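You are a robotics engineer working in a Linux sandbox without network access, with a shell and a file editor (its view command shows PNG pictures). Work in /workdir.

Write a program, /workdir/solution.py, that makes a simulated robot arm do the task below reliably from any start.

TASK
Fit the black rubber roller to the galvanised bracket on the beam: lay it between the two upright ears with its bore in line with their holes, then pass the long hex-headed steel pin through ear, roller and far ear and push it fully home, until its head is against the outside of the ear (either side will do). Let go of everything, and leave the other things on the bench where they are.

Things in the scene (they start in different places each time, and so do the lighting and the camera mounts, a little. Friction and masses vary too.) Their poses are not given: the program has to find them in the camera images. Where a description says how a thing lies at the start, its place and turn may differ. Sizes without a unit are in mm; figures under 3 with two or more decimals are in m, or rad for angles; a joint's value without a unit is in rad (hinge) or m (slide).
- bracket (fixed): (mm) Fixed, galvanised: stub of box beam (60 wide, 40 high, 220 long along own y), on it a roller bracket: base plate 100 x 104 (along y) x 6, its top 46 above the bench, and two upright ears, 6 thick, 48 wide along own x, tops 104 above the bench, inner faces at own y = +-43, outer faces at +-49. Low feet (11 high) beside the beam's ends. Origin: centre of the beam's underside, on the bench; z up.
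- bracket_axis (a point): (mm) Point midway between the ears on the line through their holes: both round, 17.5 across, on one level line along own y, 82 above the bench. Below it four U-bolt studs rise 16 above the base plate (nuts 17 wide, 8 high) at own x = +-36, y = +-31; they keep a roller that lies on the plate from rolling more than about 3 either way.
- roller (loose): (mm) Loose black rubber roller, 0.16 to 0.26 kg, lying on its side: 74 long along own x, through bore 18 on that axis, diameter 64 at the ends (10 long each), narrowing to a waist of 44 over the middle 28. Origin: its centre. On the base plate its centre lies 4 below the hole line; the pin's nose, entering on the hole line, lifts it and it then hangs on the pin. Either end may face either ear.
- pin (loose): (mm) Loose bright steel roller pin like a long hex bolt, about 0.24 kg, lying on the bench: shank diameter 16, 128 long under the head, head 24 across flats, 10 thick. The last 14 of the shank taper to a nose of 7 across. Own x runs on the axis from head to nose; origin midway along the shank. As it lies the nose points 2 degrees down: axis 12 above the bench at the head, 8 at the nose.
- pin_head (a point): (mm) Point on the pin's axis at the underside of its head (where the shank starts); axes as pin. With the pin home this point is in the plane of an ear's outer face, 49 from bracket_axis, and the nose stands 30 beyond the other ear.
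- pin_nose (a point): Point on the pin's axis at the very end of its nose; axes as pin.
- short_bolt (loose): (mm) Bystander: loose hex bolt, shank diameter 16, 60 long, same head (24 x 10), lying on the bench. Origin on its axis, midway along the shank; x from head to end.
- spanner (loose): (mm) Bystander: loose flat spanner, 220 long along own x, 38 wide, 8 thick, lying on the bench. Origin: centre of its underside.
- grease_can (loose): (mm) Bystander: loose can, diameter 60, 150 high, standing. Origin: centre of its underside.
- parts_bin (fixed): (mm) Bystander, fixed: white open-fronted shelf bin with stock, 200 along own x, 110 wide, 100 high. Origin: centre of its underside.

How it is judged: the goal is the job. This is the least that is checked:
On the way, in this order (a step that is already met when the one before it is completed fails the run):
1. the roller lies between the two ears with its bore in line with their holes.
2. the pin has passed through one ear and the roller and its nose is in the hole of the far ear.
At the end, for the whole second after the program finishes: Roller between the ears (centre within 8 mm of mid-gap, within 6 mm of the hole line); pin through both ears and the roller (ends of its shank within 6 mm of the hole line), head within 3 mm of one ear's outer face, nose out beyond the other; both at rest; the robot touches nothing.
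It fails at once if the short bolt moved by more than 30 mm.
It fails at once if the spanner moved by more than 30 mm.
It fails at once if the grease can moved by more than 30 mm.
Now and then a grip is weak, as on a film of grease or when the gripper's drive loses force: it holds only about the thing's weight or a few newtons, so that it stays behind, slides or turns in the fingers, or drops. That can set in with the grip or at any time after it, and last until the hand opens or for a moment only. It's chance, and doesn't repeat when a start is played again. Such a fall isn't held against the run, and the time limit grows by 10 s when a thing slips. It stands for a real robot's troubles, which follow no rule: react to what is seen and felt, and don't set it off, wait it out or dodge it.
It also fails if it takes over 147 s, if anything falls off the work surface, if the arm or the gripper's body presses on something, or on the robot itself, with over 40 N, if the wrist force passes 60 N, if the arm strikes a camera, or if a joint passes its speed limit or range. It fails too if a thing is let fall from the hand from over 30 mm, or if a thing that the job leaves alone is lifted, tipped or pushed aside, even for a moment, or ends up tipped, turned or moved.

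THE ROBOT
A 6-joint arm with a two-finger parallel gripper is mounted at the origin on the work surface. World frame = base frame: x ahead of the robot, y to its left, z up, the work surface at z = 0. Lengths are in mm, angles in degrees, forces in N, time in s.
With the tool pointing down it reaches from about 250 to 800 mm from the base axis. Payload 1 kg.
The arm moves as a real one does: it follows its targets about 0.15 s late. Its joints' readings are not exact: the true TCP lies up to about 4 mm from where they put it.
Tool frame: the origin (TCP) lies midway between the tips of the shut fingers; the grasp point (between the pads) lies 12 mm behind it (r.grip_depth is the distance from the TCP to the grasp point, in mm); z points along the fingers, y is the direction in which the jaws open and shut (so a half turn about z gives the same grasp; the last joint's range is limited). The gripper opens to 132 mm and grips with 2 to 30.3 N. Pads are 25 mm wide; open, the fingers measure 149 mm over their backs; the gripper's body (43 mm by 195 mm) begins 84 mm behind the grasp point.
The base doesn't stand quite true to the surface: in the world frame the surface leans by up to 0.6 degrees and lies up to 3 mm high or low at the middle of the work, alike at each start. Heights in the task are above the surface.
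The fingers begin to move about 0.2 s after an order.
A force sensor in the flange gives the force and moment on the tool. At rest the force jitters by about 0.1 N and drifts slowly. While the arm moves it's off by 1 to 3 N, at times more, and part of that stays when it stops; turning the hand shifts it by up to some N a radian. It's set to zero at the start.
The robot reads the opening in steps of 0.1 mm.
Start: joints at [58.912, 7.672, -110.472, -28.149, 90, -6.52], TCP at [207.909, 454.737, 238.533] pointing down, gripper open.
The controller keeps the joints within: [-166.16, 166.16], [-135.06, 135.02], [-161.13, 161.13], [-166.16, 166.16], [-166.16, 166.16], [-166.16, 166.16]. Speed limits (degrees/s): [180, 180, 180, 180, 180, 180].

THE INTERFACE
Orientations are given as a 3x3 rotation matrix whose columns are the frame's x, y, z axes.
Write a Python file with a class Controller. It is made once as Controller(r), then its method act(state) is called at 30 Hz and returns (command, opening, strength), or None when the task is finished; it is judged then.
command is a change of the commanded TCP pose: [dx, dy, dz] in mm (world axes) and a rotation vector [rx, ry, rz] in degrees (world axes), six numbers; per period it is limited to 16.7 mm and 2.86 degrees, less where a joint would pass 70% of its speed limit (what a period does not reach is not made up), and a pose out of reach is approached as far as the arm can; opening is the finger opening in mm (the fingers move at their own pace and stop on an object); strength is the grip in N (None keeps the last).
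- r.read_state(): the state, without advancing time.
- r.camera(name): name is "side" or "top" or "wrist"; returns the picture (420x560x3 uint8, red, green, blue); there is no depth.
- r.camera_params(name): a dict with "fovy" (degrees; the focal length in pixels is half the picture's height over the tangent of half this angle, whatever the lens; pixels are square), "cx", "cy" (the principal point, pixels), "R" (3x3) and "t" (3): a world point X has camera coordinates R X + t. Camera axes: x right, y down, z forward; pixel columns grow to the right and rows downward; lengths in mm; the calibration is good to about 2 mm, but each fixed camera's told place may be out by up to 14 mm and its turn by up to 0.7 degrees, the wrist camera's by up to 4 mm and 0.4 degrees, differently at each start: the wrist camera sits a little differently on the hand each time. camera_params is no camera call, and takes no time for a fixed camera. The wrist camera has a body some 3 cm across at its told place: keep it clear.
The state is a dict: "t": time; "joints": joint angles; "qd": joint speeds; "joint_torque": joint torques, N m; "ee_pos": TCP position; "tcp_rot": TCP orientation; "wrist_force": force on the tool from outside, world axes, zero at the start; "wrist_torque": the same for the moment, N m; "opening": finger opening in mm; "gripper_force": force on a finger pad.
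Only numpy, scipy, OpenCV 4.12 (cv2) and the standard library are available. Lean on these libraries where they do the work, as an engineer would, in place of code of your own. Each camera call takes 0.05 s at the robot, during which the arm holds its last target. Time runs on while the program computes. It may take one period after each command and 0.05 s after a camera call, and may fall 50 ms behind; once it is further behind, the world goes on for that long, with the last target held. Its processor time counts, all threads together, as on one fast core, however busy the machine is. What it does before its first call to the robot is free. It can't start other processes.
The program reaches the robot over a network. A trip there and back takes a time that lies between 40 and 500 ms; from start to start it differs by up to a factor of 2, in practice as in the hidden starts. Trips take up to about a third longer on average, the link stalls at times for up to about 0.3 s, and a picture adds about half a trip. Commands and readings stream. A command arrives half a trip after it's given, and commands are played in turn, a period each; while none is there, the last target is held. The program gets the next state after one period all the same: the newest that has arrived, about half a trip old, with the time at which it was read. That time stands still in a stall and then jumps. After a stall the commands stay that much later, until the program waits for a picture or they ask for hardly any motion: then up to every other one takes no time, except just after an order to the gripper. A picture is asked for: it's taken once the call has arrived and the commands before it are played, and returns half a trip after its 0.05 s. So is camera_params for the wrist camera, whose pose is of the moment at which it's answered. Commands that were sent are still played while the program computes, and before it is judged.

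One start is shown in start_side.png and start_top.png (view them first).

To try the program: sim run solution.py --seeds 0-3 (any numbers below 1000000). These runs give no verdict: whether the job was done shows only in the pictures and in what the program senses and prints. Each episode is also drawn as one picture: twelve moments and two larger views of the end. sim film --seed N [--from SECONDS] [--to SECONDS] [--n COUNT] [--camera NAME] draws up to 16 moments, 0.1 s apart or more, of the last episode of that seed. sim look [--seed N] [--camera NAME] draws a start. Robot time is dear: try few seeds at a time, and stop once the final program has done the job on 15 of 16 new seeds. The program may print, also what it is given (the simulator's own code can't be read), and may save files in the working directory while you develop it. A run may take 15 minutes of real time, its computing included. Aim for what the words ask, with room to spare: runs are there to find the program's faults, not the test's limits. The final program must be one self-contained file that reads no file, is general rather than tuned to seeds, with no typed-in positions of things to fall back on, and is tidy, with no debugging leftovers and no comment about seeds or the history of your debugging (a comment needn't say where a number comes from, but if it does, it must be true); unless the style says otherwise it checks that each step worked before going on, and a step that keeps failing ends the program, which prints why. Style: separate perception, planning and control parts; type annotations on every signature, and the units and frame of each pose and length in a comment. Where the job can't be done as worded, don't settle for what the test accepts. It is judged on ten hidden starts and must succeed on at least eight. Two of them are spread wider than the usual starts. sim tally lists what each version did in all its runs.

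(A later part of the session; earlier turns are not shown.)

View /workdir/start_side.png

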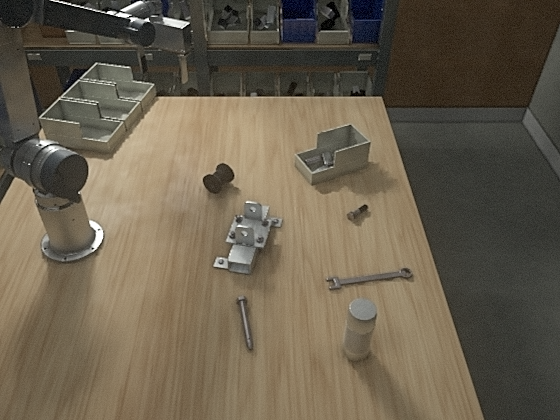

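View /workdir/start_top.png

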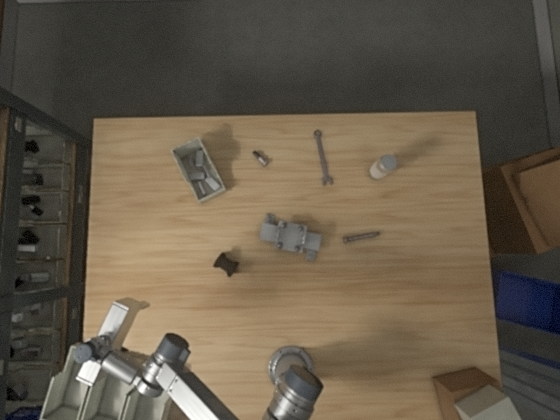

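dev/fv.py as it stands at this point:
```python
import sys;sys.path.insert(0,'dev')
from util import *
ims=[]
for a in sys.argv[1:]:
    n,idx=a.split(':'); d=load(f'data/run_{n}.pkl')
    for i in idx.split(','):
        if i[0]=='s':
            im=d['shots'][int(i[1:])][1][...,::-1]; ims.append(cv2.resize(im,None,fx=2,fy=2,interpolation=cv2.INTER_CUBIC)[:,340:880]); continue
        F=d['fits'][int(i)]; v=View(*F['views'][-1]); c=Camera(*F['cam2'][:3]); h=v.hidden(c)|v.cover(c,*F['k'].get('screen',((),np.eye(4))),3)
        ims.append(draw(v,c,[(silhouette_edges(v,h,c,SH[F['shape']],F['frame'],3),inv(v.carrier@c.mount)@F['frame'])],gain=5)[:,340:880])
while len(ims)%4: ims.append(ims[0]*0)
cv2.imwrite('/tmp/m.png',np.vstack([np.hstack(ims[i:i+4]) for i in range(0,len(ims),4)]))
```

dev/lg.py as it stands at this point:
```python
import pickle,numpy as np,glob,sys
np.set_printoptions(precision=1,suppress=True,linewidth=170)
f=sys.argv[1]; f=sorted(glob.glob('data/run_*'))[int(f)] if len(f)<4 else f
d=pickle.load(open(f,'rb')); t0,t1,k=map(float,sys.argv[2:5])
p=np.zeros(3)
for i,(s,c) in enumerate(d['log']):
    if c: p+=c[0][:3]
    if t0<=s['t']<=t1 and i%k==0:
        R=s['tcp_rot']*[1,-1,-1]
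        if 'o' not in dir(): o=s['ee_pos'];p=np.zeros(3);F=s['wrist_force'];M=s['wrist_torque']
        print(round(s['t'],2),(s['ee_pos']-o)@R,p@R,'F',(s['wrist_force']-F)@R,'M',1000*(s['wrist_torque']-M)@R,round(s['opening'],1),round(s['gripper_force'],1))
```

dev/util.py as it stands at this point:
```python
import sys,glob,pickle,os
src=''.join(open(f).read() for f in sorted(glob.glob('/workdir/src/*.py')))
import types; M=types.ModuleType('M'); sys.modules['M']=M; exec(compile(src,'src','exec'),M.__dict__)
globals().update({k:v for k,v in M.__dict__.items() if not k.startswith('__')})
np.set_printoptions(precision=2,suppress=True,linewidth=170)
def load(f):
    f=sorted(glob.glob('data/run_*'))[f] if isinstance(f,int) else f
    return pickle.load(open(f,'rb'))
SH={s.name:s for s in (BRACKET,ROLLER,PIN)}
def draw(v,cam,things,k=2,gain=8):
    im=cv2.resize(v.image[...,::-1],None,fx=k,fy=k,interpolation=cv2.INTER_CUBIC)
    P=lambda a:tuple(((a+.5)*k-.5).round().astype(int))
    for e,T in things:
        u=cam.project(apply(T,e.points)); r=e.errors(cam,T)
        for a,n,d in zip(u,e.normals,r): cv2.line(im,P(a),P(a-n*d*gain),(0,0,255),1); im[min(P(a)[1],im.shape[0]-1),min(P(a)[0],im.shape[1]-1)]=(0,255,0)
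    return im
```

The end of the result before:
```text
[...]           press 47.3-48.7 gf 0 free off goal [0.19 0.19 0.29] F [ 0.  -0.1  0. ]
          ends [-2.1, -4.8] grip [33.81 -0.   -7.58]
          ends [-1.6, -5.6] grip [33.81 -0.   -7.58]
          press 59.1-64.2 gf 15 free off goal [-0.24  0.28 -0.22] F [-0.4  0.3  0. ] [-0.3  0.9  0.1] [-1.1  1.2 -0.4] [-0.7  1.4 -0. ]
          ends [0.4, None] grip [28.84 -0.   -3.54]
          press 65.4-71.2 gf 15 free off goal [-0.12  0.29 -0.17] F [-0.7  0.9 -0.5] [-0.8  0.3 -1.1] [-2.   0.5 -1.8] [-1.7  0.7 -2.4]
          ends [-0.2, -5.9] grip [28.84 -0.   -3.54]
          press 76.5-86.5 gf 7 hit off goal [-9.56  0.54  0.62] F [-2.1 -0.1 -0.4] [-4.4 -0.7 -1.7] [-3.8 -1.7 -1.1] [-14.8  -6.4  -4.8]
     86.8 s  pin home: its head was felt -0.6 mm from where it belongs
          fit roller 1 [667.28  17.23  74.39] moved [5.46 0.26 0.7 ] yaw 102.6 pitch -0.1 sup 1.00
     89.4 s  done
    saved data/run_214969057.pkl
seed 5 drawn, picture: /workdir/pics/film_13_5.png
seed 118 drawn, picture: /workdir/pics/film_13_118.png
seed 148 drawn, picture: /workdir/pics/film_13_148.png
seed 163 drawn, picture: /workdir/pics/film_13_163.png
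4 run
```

```bash
cd /workdir; python3 -c "
import pickle
d=pickle.load(open('data/run_214999299.pkl','rb'));print([(i,round(s[2]['t'],1)) for i,s in enumerate(d['shots'])])"; rm /tmp/m.png; python3 dev/fv.py 214999299:s10,s11,s12,s13,s14,s18,s19 214971659:4;  python3 dev/lg.py data/run_214999299.pkl 53.5 56.5 4
```

View /tmp/m.png

```text
[(0, 0.6), (1, 5.5), (2, 9.4), (3, 13.3), (4, 16.3), (5, 18.3), (6, 28.9), (7, 36.5), (8, 40.0), (9, 42.2), (10, 48.5), (11, 51.8), (12, 57.0), (13, 61.9), (14, 67.0), (15, 77.5), (16, 79.7), (17, 86.1), (18, 90.7), (19, 98.5), (20, 106.4), (21, 123.0)]
53.56 [0. 0. 0.] [0. 0. 0.] F [0. 0. 0.] M [0. 0. 0.] 15.6 15.0
53.67 [-0.   0.2  0.2] [ 0.9  0.  -0. ] F [ 0.  -0.2  0.1] M [ 6.1 11.5 -1.6] 15.6 15.0
53.89 [-0.1  0.4  0.3] [ 2.6  0.  -0.1] F [ 0.3 -0.4  0.1] M [-0.8  4.5 -4.2] 15.6 15.0
54.06 [-0.1  0.5  0.3] [ 4.4  0.  -0.1] F [ 0.6 -0.2 -0.1] M [-3.9 17.5 -9.2] 15.6 15.0
54.16 [-0.1  0.5  0.4] [ 6.   0.  -0.2] F [ 0.5 -0.2 -0. ] M [-0.6 11.  -8.8] 15.6 15.0
54.29 [-0.1  0.5  0.2] [ 6.   0.  -0.2] F [ 0.5 -0.3  0.3] M [ 0.5 12.3 -6.4] 15.6 15.0
54.43 [0.3 0.5 0.1] [ 6.3  0.  -0.2] F [ 0.3 -0.4  0.2] M [  3.9  27.1 -14.7] 15.6 15.0
54.55 [1.5 0.9 0. ] [ 7.6  0.  -0.2] F [ 0.6 -0.3  0.3] M [ 18.8   9.9 -15.9] 15.6 15.0
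54.65 [ 2.4  1.1 -0. ] [ 8.4  0.  -0.2] F [ 0.2 -0.5  0. ] M [16.1 14.  -6.6] 15.6 15.0
54.83 [ 4.6  1.5 -0.2] [10.   0.1 -0.3] F [-0.3 -0.2  0.3] M [19.7  0.7 -1.9] 15.6 15.0
54.98 [ 5.7  0.6 -1.1] [11.7  0.1 -0.3] F [-1.5  0.2  0.7] M [ 55.8 278.   32.3] 15.6 15.0
55.11 [ 5.7  0.4 -1.2] [11.7  0.1 -0.3] F [-2.1  0.7  0.5] M [ 59.9 350.9  35.3] 15.6 15.0
55.25 [ 5.9  0.3 -0.5] [11.9  0.  -0.3] F [-5.8  0.5  0.8] M [  56.9 1067.2   37.7] 15.6 15.0
55.35 [ 6.   0.3 -0.1] [12.   0.  -0.3] F [-7.9  0.2  0.5] M [  31.3 1483.6   26.6] 15.6 15.0
55.43 [6.  0.3 0.1] [12.1  0.  -0.3] F [-9.4 -0.   0.6] M [  19.9 1833.8   18.2] 15.6 15.0
55.63 [6.1 0.3 0.4] [ 6.2  0.  -0.1] F [-14.5  -0.4   1.4] M [ -34.1 2717.8    3.6] 15.6 15.0
55.76 [6.2 0.2 0.5] [ 6.2 -0.  -0.1] F [-15.   -0.4   1.6] M [ -35.1 2790.8   -7.8] 15.6 15.0
55.89 [6.2 0.2 0.5] [ 6.2 -0.  -0.1] F [-15.1  -0.4   1.3] M [ -39.7 2840.    -6.2] 15.6 15.0
56.04 [6.2 0.2 0.5] [ 6.2 -0.  -0.1] F [-15.4  -0.6   1.3] M [ -36.6 2878.7   -7.3] 15.6 15.0
```

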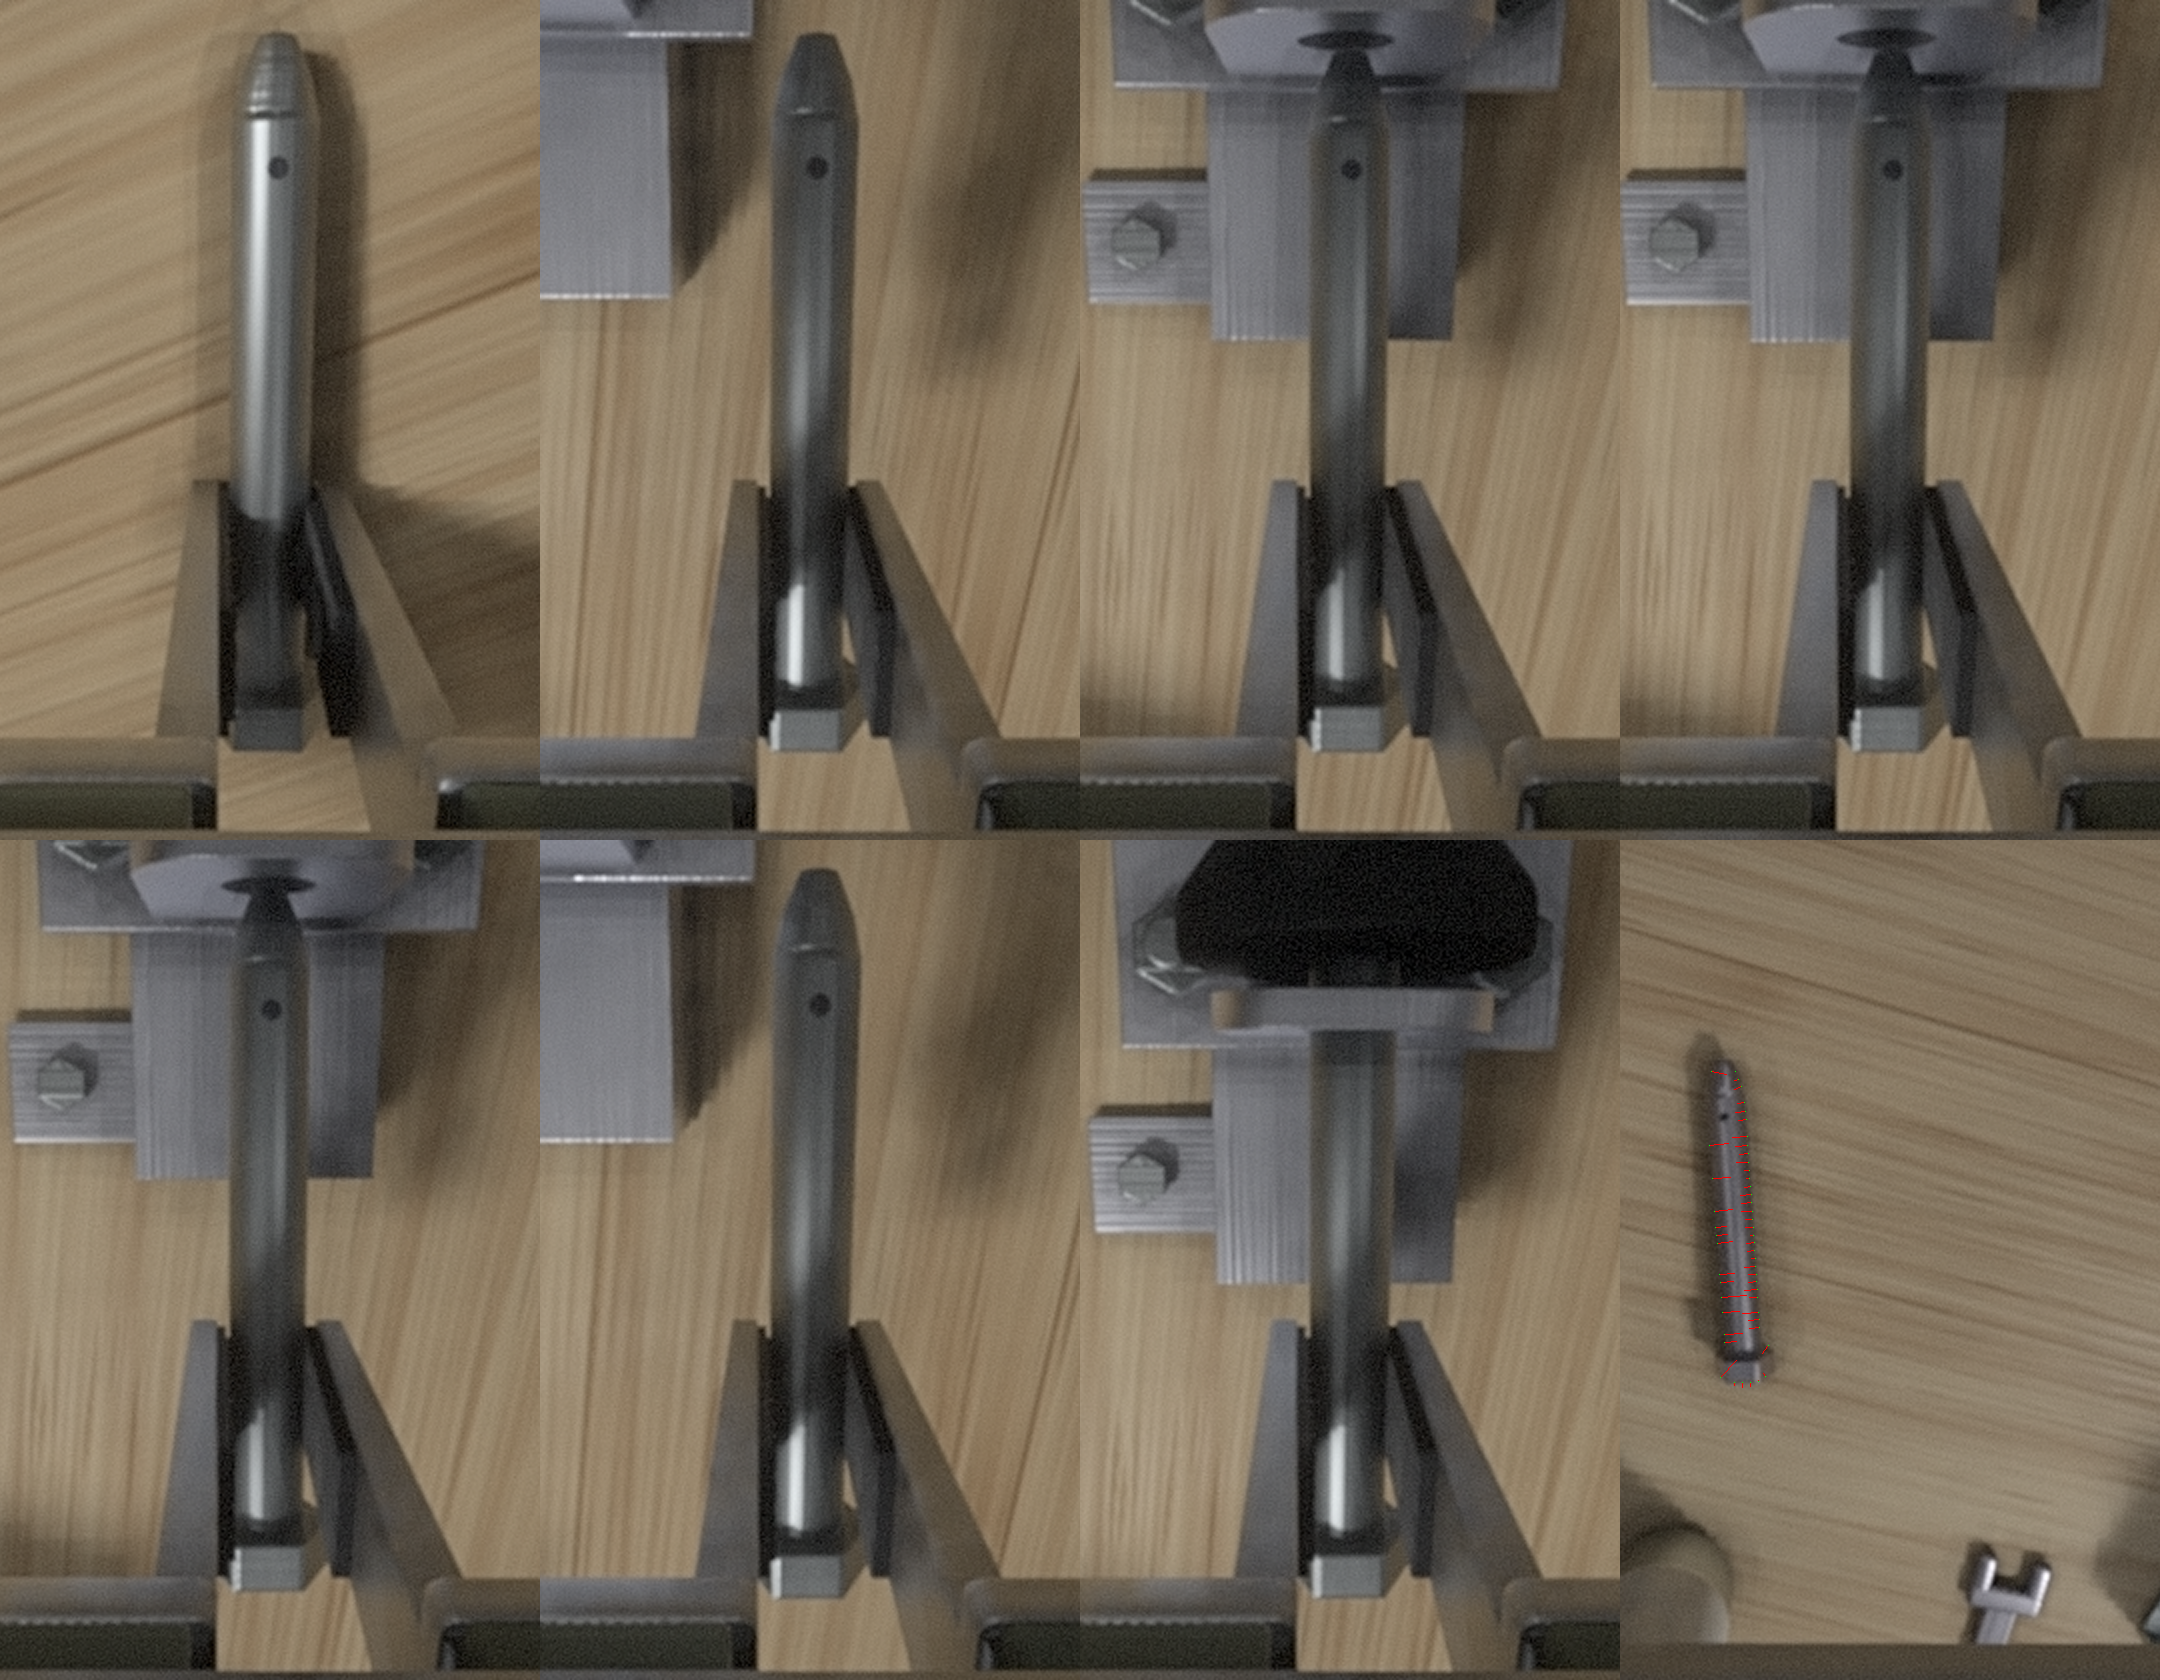

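```bash
cd /workdir; sim film --seed 148 --from 51.6 --to 55.2 --n 16 --camera wrist; python3 dev/lg.py data/run_214999299.pkl 51 53.6 2; python3 dev/lg.py data/run_214714311.pkl 41.3 42.6 2
```

```text
picture: /workdir/pics/part_1_148.png
51.11 [0. 0. 0.] [0. 0. 0.] F [0. 0. 0.] M [0. 0. 0.] 15.3 30.0
51.91 [20.9 12.1 -2.8] [0.2 2.5 0. ] F [-1.4 -0.1  1.5] M [-29.6  48.9  10. ] 15.3 30.0
51.98 [21.  12.1 -2.9] [0.5 6.9 0.1] F [-1.3 -0.3  1.7] M [-28.1  56.    3.2] 15.3 30.0
51.99 [21.  12.1 -2.8] [ 0.9 12.9  0.2] F [-1.2 -0.3  1.7] M [-31.8  39.5  10.7] 15.3 30.0
52.06 [21.1 12.1 -2.9] [ 1.4 20.   0.3] F [-1.4 -0.2  1.7] M [-31.7  42.3   7.5] 15.3 30.0
52.12 [21.1 12.2 -2.9] [ 2.  27.6  0.4] F [-1.3 -0.2  1.8] M [-26.5  52.6   8.8] 15.3 30.0
52.29 [21.1 12.2 -2.9] [ 2.5 35.4  0.5] F [-1.3 -0.1  1.7] M [-27.7  49.8  16.8] 15.3 30.0
52.36 [21.1 12.2 -2.9] [ 3.  42.8  0.6] F [-1.4 -0.1  1.6] M [-35.9  53.4  15.8] 15.3 30.0
52.38 [21.1 12.2 -2.9] [ 3.5 49.4  0.7] F [-1.4 -0.2  1.6] M [-32.6  51.7   5.8] 15.3 30.0
52.45 [21.1 12.2 -2.9] [ 3.9 54.7  0.8] F [-1.4 -0.1  1.7] M [-26.9  36.1   8.3] 15.6 15.0
52.52 [21.1 12.2 -2.9] [ 4.1 58.2  0.8] F [-1.6  0.   1.8] M [-48.1  46.1  13.3] 15.6 15.0
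52.63 [21.2 13.5 -3. ] [ 4.2 59.5  0.9] F [-1.6 -0.9  2.2] M [-78.2   6.    3.7] 15.6 15.0
52.7 [21.4 16.4 -3. ] [ 4.2 59.5  0.9] F [-1.4 -1.3  1.3] M [-66.1 228.3   5. ] 15.6 15.0
52.77 [21.7 21.2 -2.8] [ 4.2 59.5  0.9] F [-1.  -1.8  2.1] M [-56.9  43.7   7. ] 15.6 15.0
52.77 [21.7 21.2 -2.8] [ 4.2 59.5  0.9] F [-1.  -1.8  2.1] M [-56.9  43.7   7. ] 15.6 15.0
52.77 [21.7 21.2 -2.8] [ 4.2 59.5  0.9] F [-1.  -1.8  2.1] M [-56.9  43.7   7. ] 15.6 15.0
52.82 [22.  25.9 -2.7] [ 4.2 59.5  0.8] F [-1.3 -0.2  2.5] M [-52.6  49.6  10.2] 15.6 15.0
53.56 [25.4 71.5 -2.2] [ 4.2 59.5  0.9] F [-1.1 -0.2  1.3] M [-32.   55.9   3.6] 15.6 15.0
53.6 [25.4 71.6 -2.2] [ 4.2 59.5  0.9] F [-1.  -0.5  1.4] M [-34.4  65.9   3.3] 15.6 15.0
41.3 [0. 0. 0.] [0. 0. 0.] F [0. 0. 0.] M [0. 0. 0.] 43.3 30.1
41.33 [-0. -0. -0.] [ 0.  -0.  -2.3] F [ 0.1 -0.1 -0.2] M [0.3 3.6 2. ] 43.3 30.1
41.4 [-0.  0. -0.] [ 0.1 -0.1 -3.4] F [-0.  -0.1 -0.1] M [-3.8  8.   2.6] 43.3 30.1
41.42 [0. 0. 0.] [ 0.  -0.1 -4.5] F [ 0.2 -0.2  0.1] M [ 2.1 10.   1.3] 43.3 30.1
41.49 [0.  0.1 0. ] [ 0.  -0.  -7.5] F [ 0.  -0.  -0.1] M [ 0.6  0.  -0.5] 43.3 30.1
41.61 [ 0.  0. -0.] [  0.  -0. -12.] F [ 0.2 -0.2 -0. ] M [-0.  -0.1  4.1] 43.6 15.8
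41.67 [ 0.   0.  -0.2] [ -0.    0.  -17.8] F [ 0.1 -0.2  0.2] M [ 7.4  2.7 -0.2] 43.6 15.8
41.74 [-0.  -0.1 -1.1] [ -0.    0.1 -24.3] F [ 0.  -0.1 -0.4] M [-17.3   8.4   1. ] 43.6 15.8
41.8 [-0.3  0.6 -2.1] [ -0.    0.1 -31.3] F [ 0.1  0.4 -0.3] M [ 6.2 13.1 -4.9] 43.6 15.8
41.88 [-0.3  1.5 -3.6] [  0.1   0.  -38.5] F [ 0.1  0.6 -0.4] M [25.4  2.8 -0.1] 43.6 15.8
41.95 [-0.2  1.6 -4.9] [  0.2   0.  -45.3] F [ 0.  -0.   0.4] M [14.6 -3.5 -2.2] 43.7 15.0
42.02 [-0.   1.2 -7.4] [  0.2   0.1 -51.5] F [ 0.3 -0.1 -0.2] M [-6.8 -3.4 -1.6] 43.7 15.1
42.1 [  0.    1.  -11.3] [  0.3   0.1 -56.7] F [-0.6  0.2  0.9] M [ 8.6 -4.4  7.1] 43.7 15.1
42.17 [  0.    0.7 -16.3] [  0.3   0.1 -60.5] F [0.3 0.3 0.7] M [10.5 -2.7  5.8] 43.7 15.1
42.23 [  0.1   0.5 -21.6] [  0.3   0.2 -62.6] F [0.3 0.8 0.2] M [  1.6 -11.9   3.8] 43.7 15.1
42.29 [  0.1   0.3 -28.4] [  0.3   0.2 -62.9] F [ 0.4 -0.2 -0.3] M [ 12.2 -11.1   7.3] 43.7 15.1
42.34 [  0.1   0.1 -33.5] [  0.3   0.3 -62.9] F [ 0.3 -0.1  0.3] M [  0.6 -12.2   4.1] 43.7 15.1
42.43 [  0.2   0.1 -42.8] [  0.3   0.3 -62.9] F [-0.  -0.3  0.1] M [ 1.5 -8.6  0.8] 43.7 15.1
42.5 [  0.2   0.1 -49.4] [  0.3   0.3 -62.9] F [ 0.3  0.1 -0. ] M [18.4 -2.3  6.8] 43.7 15.1
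42.51 [  0.2   0.1 -50.2] [  0.3   0.3 -62.9] F [0.6 0.3 0.5] M [ 14.3 -14.6   0.4] 43.7 15.1
42.58 [  0.3   0.  -56.2] [  0.3   0.3 -62.9] F [ 0.1  0.4 -0. ] M [ 12.4 -11.    3.4] 43.7 15.1
```

View /workdir/pics/part_1_148.png

```bash
cd /workdir; cat > dev/t16.py <<'E'
import sys;sys.path.insert(0,'dev')
from util import *
# shank half-widths from brightness edges in lifted pictures
def widths(v,c,grip):
    ys=np.arange(-11,11.01,.1); out=[]
    for x0 in (-8,8,24,40):
        X,Y=np.meshgrid(np.arange(x0-8,x0+8,.4),ys); px=v.pixels(c,apply(v.carrier@grip,np.c_[X.ravel(),Y.ravel(),0*X.ravel()])).astype(np.float32)
        rgb=cv2.remap(v.rgb,px.reshape(*X.shape,2),None,cv2.INTER_LINEAR).mean(1); g=gaussian_filter1d(rgb,3,axis=0,order=1)*10; s=g.mean(1)+1.5*(g[:,0]-g[:,2])
        l=ys[10:50][s[10:50].argmin()]; r=ys[-50:-10][s[-50:-10].argmax()]; out.append(r-l)
    return np.array(out)
for n,idx,g in [('214999299',(11,),(34.08,6.07)),('214999299',(12,13),(34.08,6.07)),('214999299',(18,),(34.33,8.24)),('214971659',(11,),(35.9,8.24)),('214953143',(11,),(32.86,4.48)),('214969057',(11,),(28.84,3.54)),('214717451',(13,17),(30.3,8.18)),('214714311',(14,),(30.5,7)),('214714311',(18,),(27.9,5.57))]:
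    d=load(f'data/run_{n}.pkl'); c=Camera(*d['fits'][0]['cam2'][:3]); grip=DOWN@lying((g[0],0,g[1]),0,1.8)
    for i in idx:
        _,im,s=d['shots'][i]; v=View(im,np.eye(4),15.3); print(n,i,round(s['t'],1),round(s['ee_pos'][2]),widths(v,c,grip),pin_end_shifts(v,c,grip))
E
python3 dev/t16.py
```

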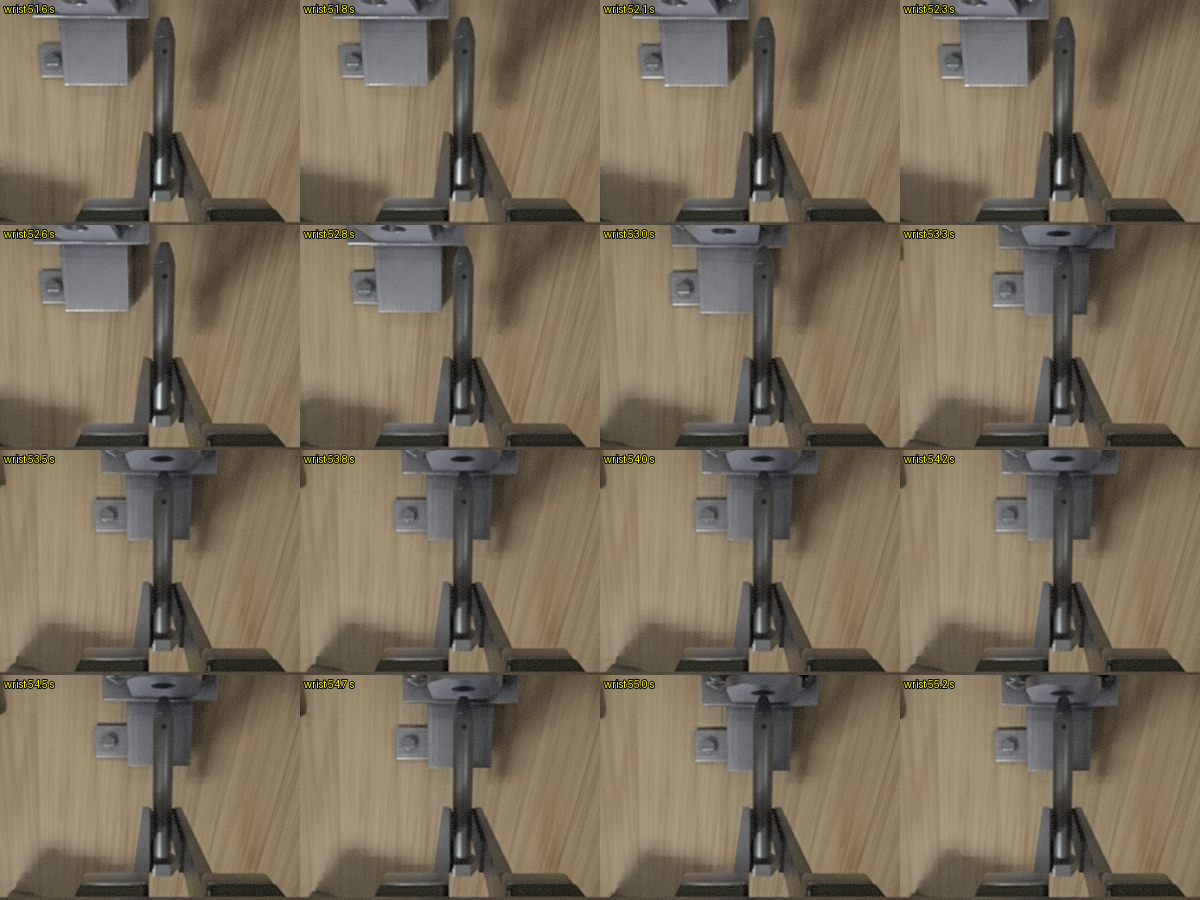

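```text
214999299 11 51.8 69 [15.8 15.7 15.8 15.7] (-0.10000000000002451, -0.10000000000002451)
214999299 12 57.0 70 [15.2 15.  14.4 14.3] (0.19999999999997442, 3.2999999999999634)
214999299 13 61.9 68 [15.3 14.8 13.9 12.3] (0.29999999999997407, 3.699999999999962)
214999299 18 90.7 69 [15.7 15.7 15.8 15.7] (-2.4868995751603507e-14, -2.4868995751603507e-14)
214971659 11 60.1 71 [15.7 15.8 15.8 15.8] (-2.4868995751603507e-14, -0.10000000000002451)
214953143 11 46.3 73 [15.8 15.6 15.4 15.1] (-2.4868995751603507e-14, -2.4868995751603507e-14)
214969057 11 57.4 68 [16.1 16.1 16.1 16. ] (-2.4868995751603507e-14, -0.20000000000002416)
214717451 13 56.7 77 [15.8 15.8 15.8 15.8] (1.5999999999999694, 0.9999999999999716)
214717451 17 79.0 69 [15.8 15.6 15.8 15.8] (-2.4868995751603507e-14, -0.20000000000002416)
214714311 14 61.4 69 [15.7 15.7 15.7 15.8] (0.3999999999999737, 0.3999999999999737)
214714311 18 80.5 71 [15.6 15.7 15.6 15.7] (-0.10000000000002451, -0.10000000000002451)
```

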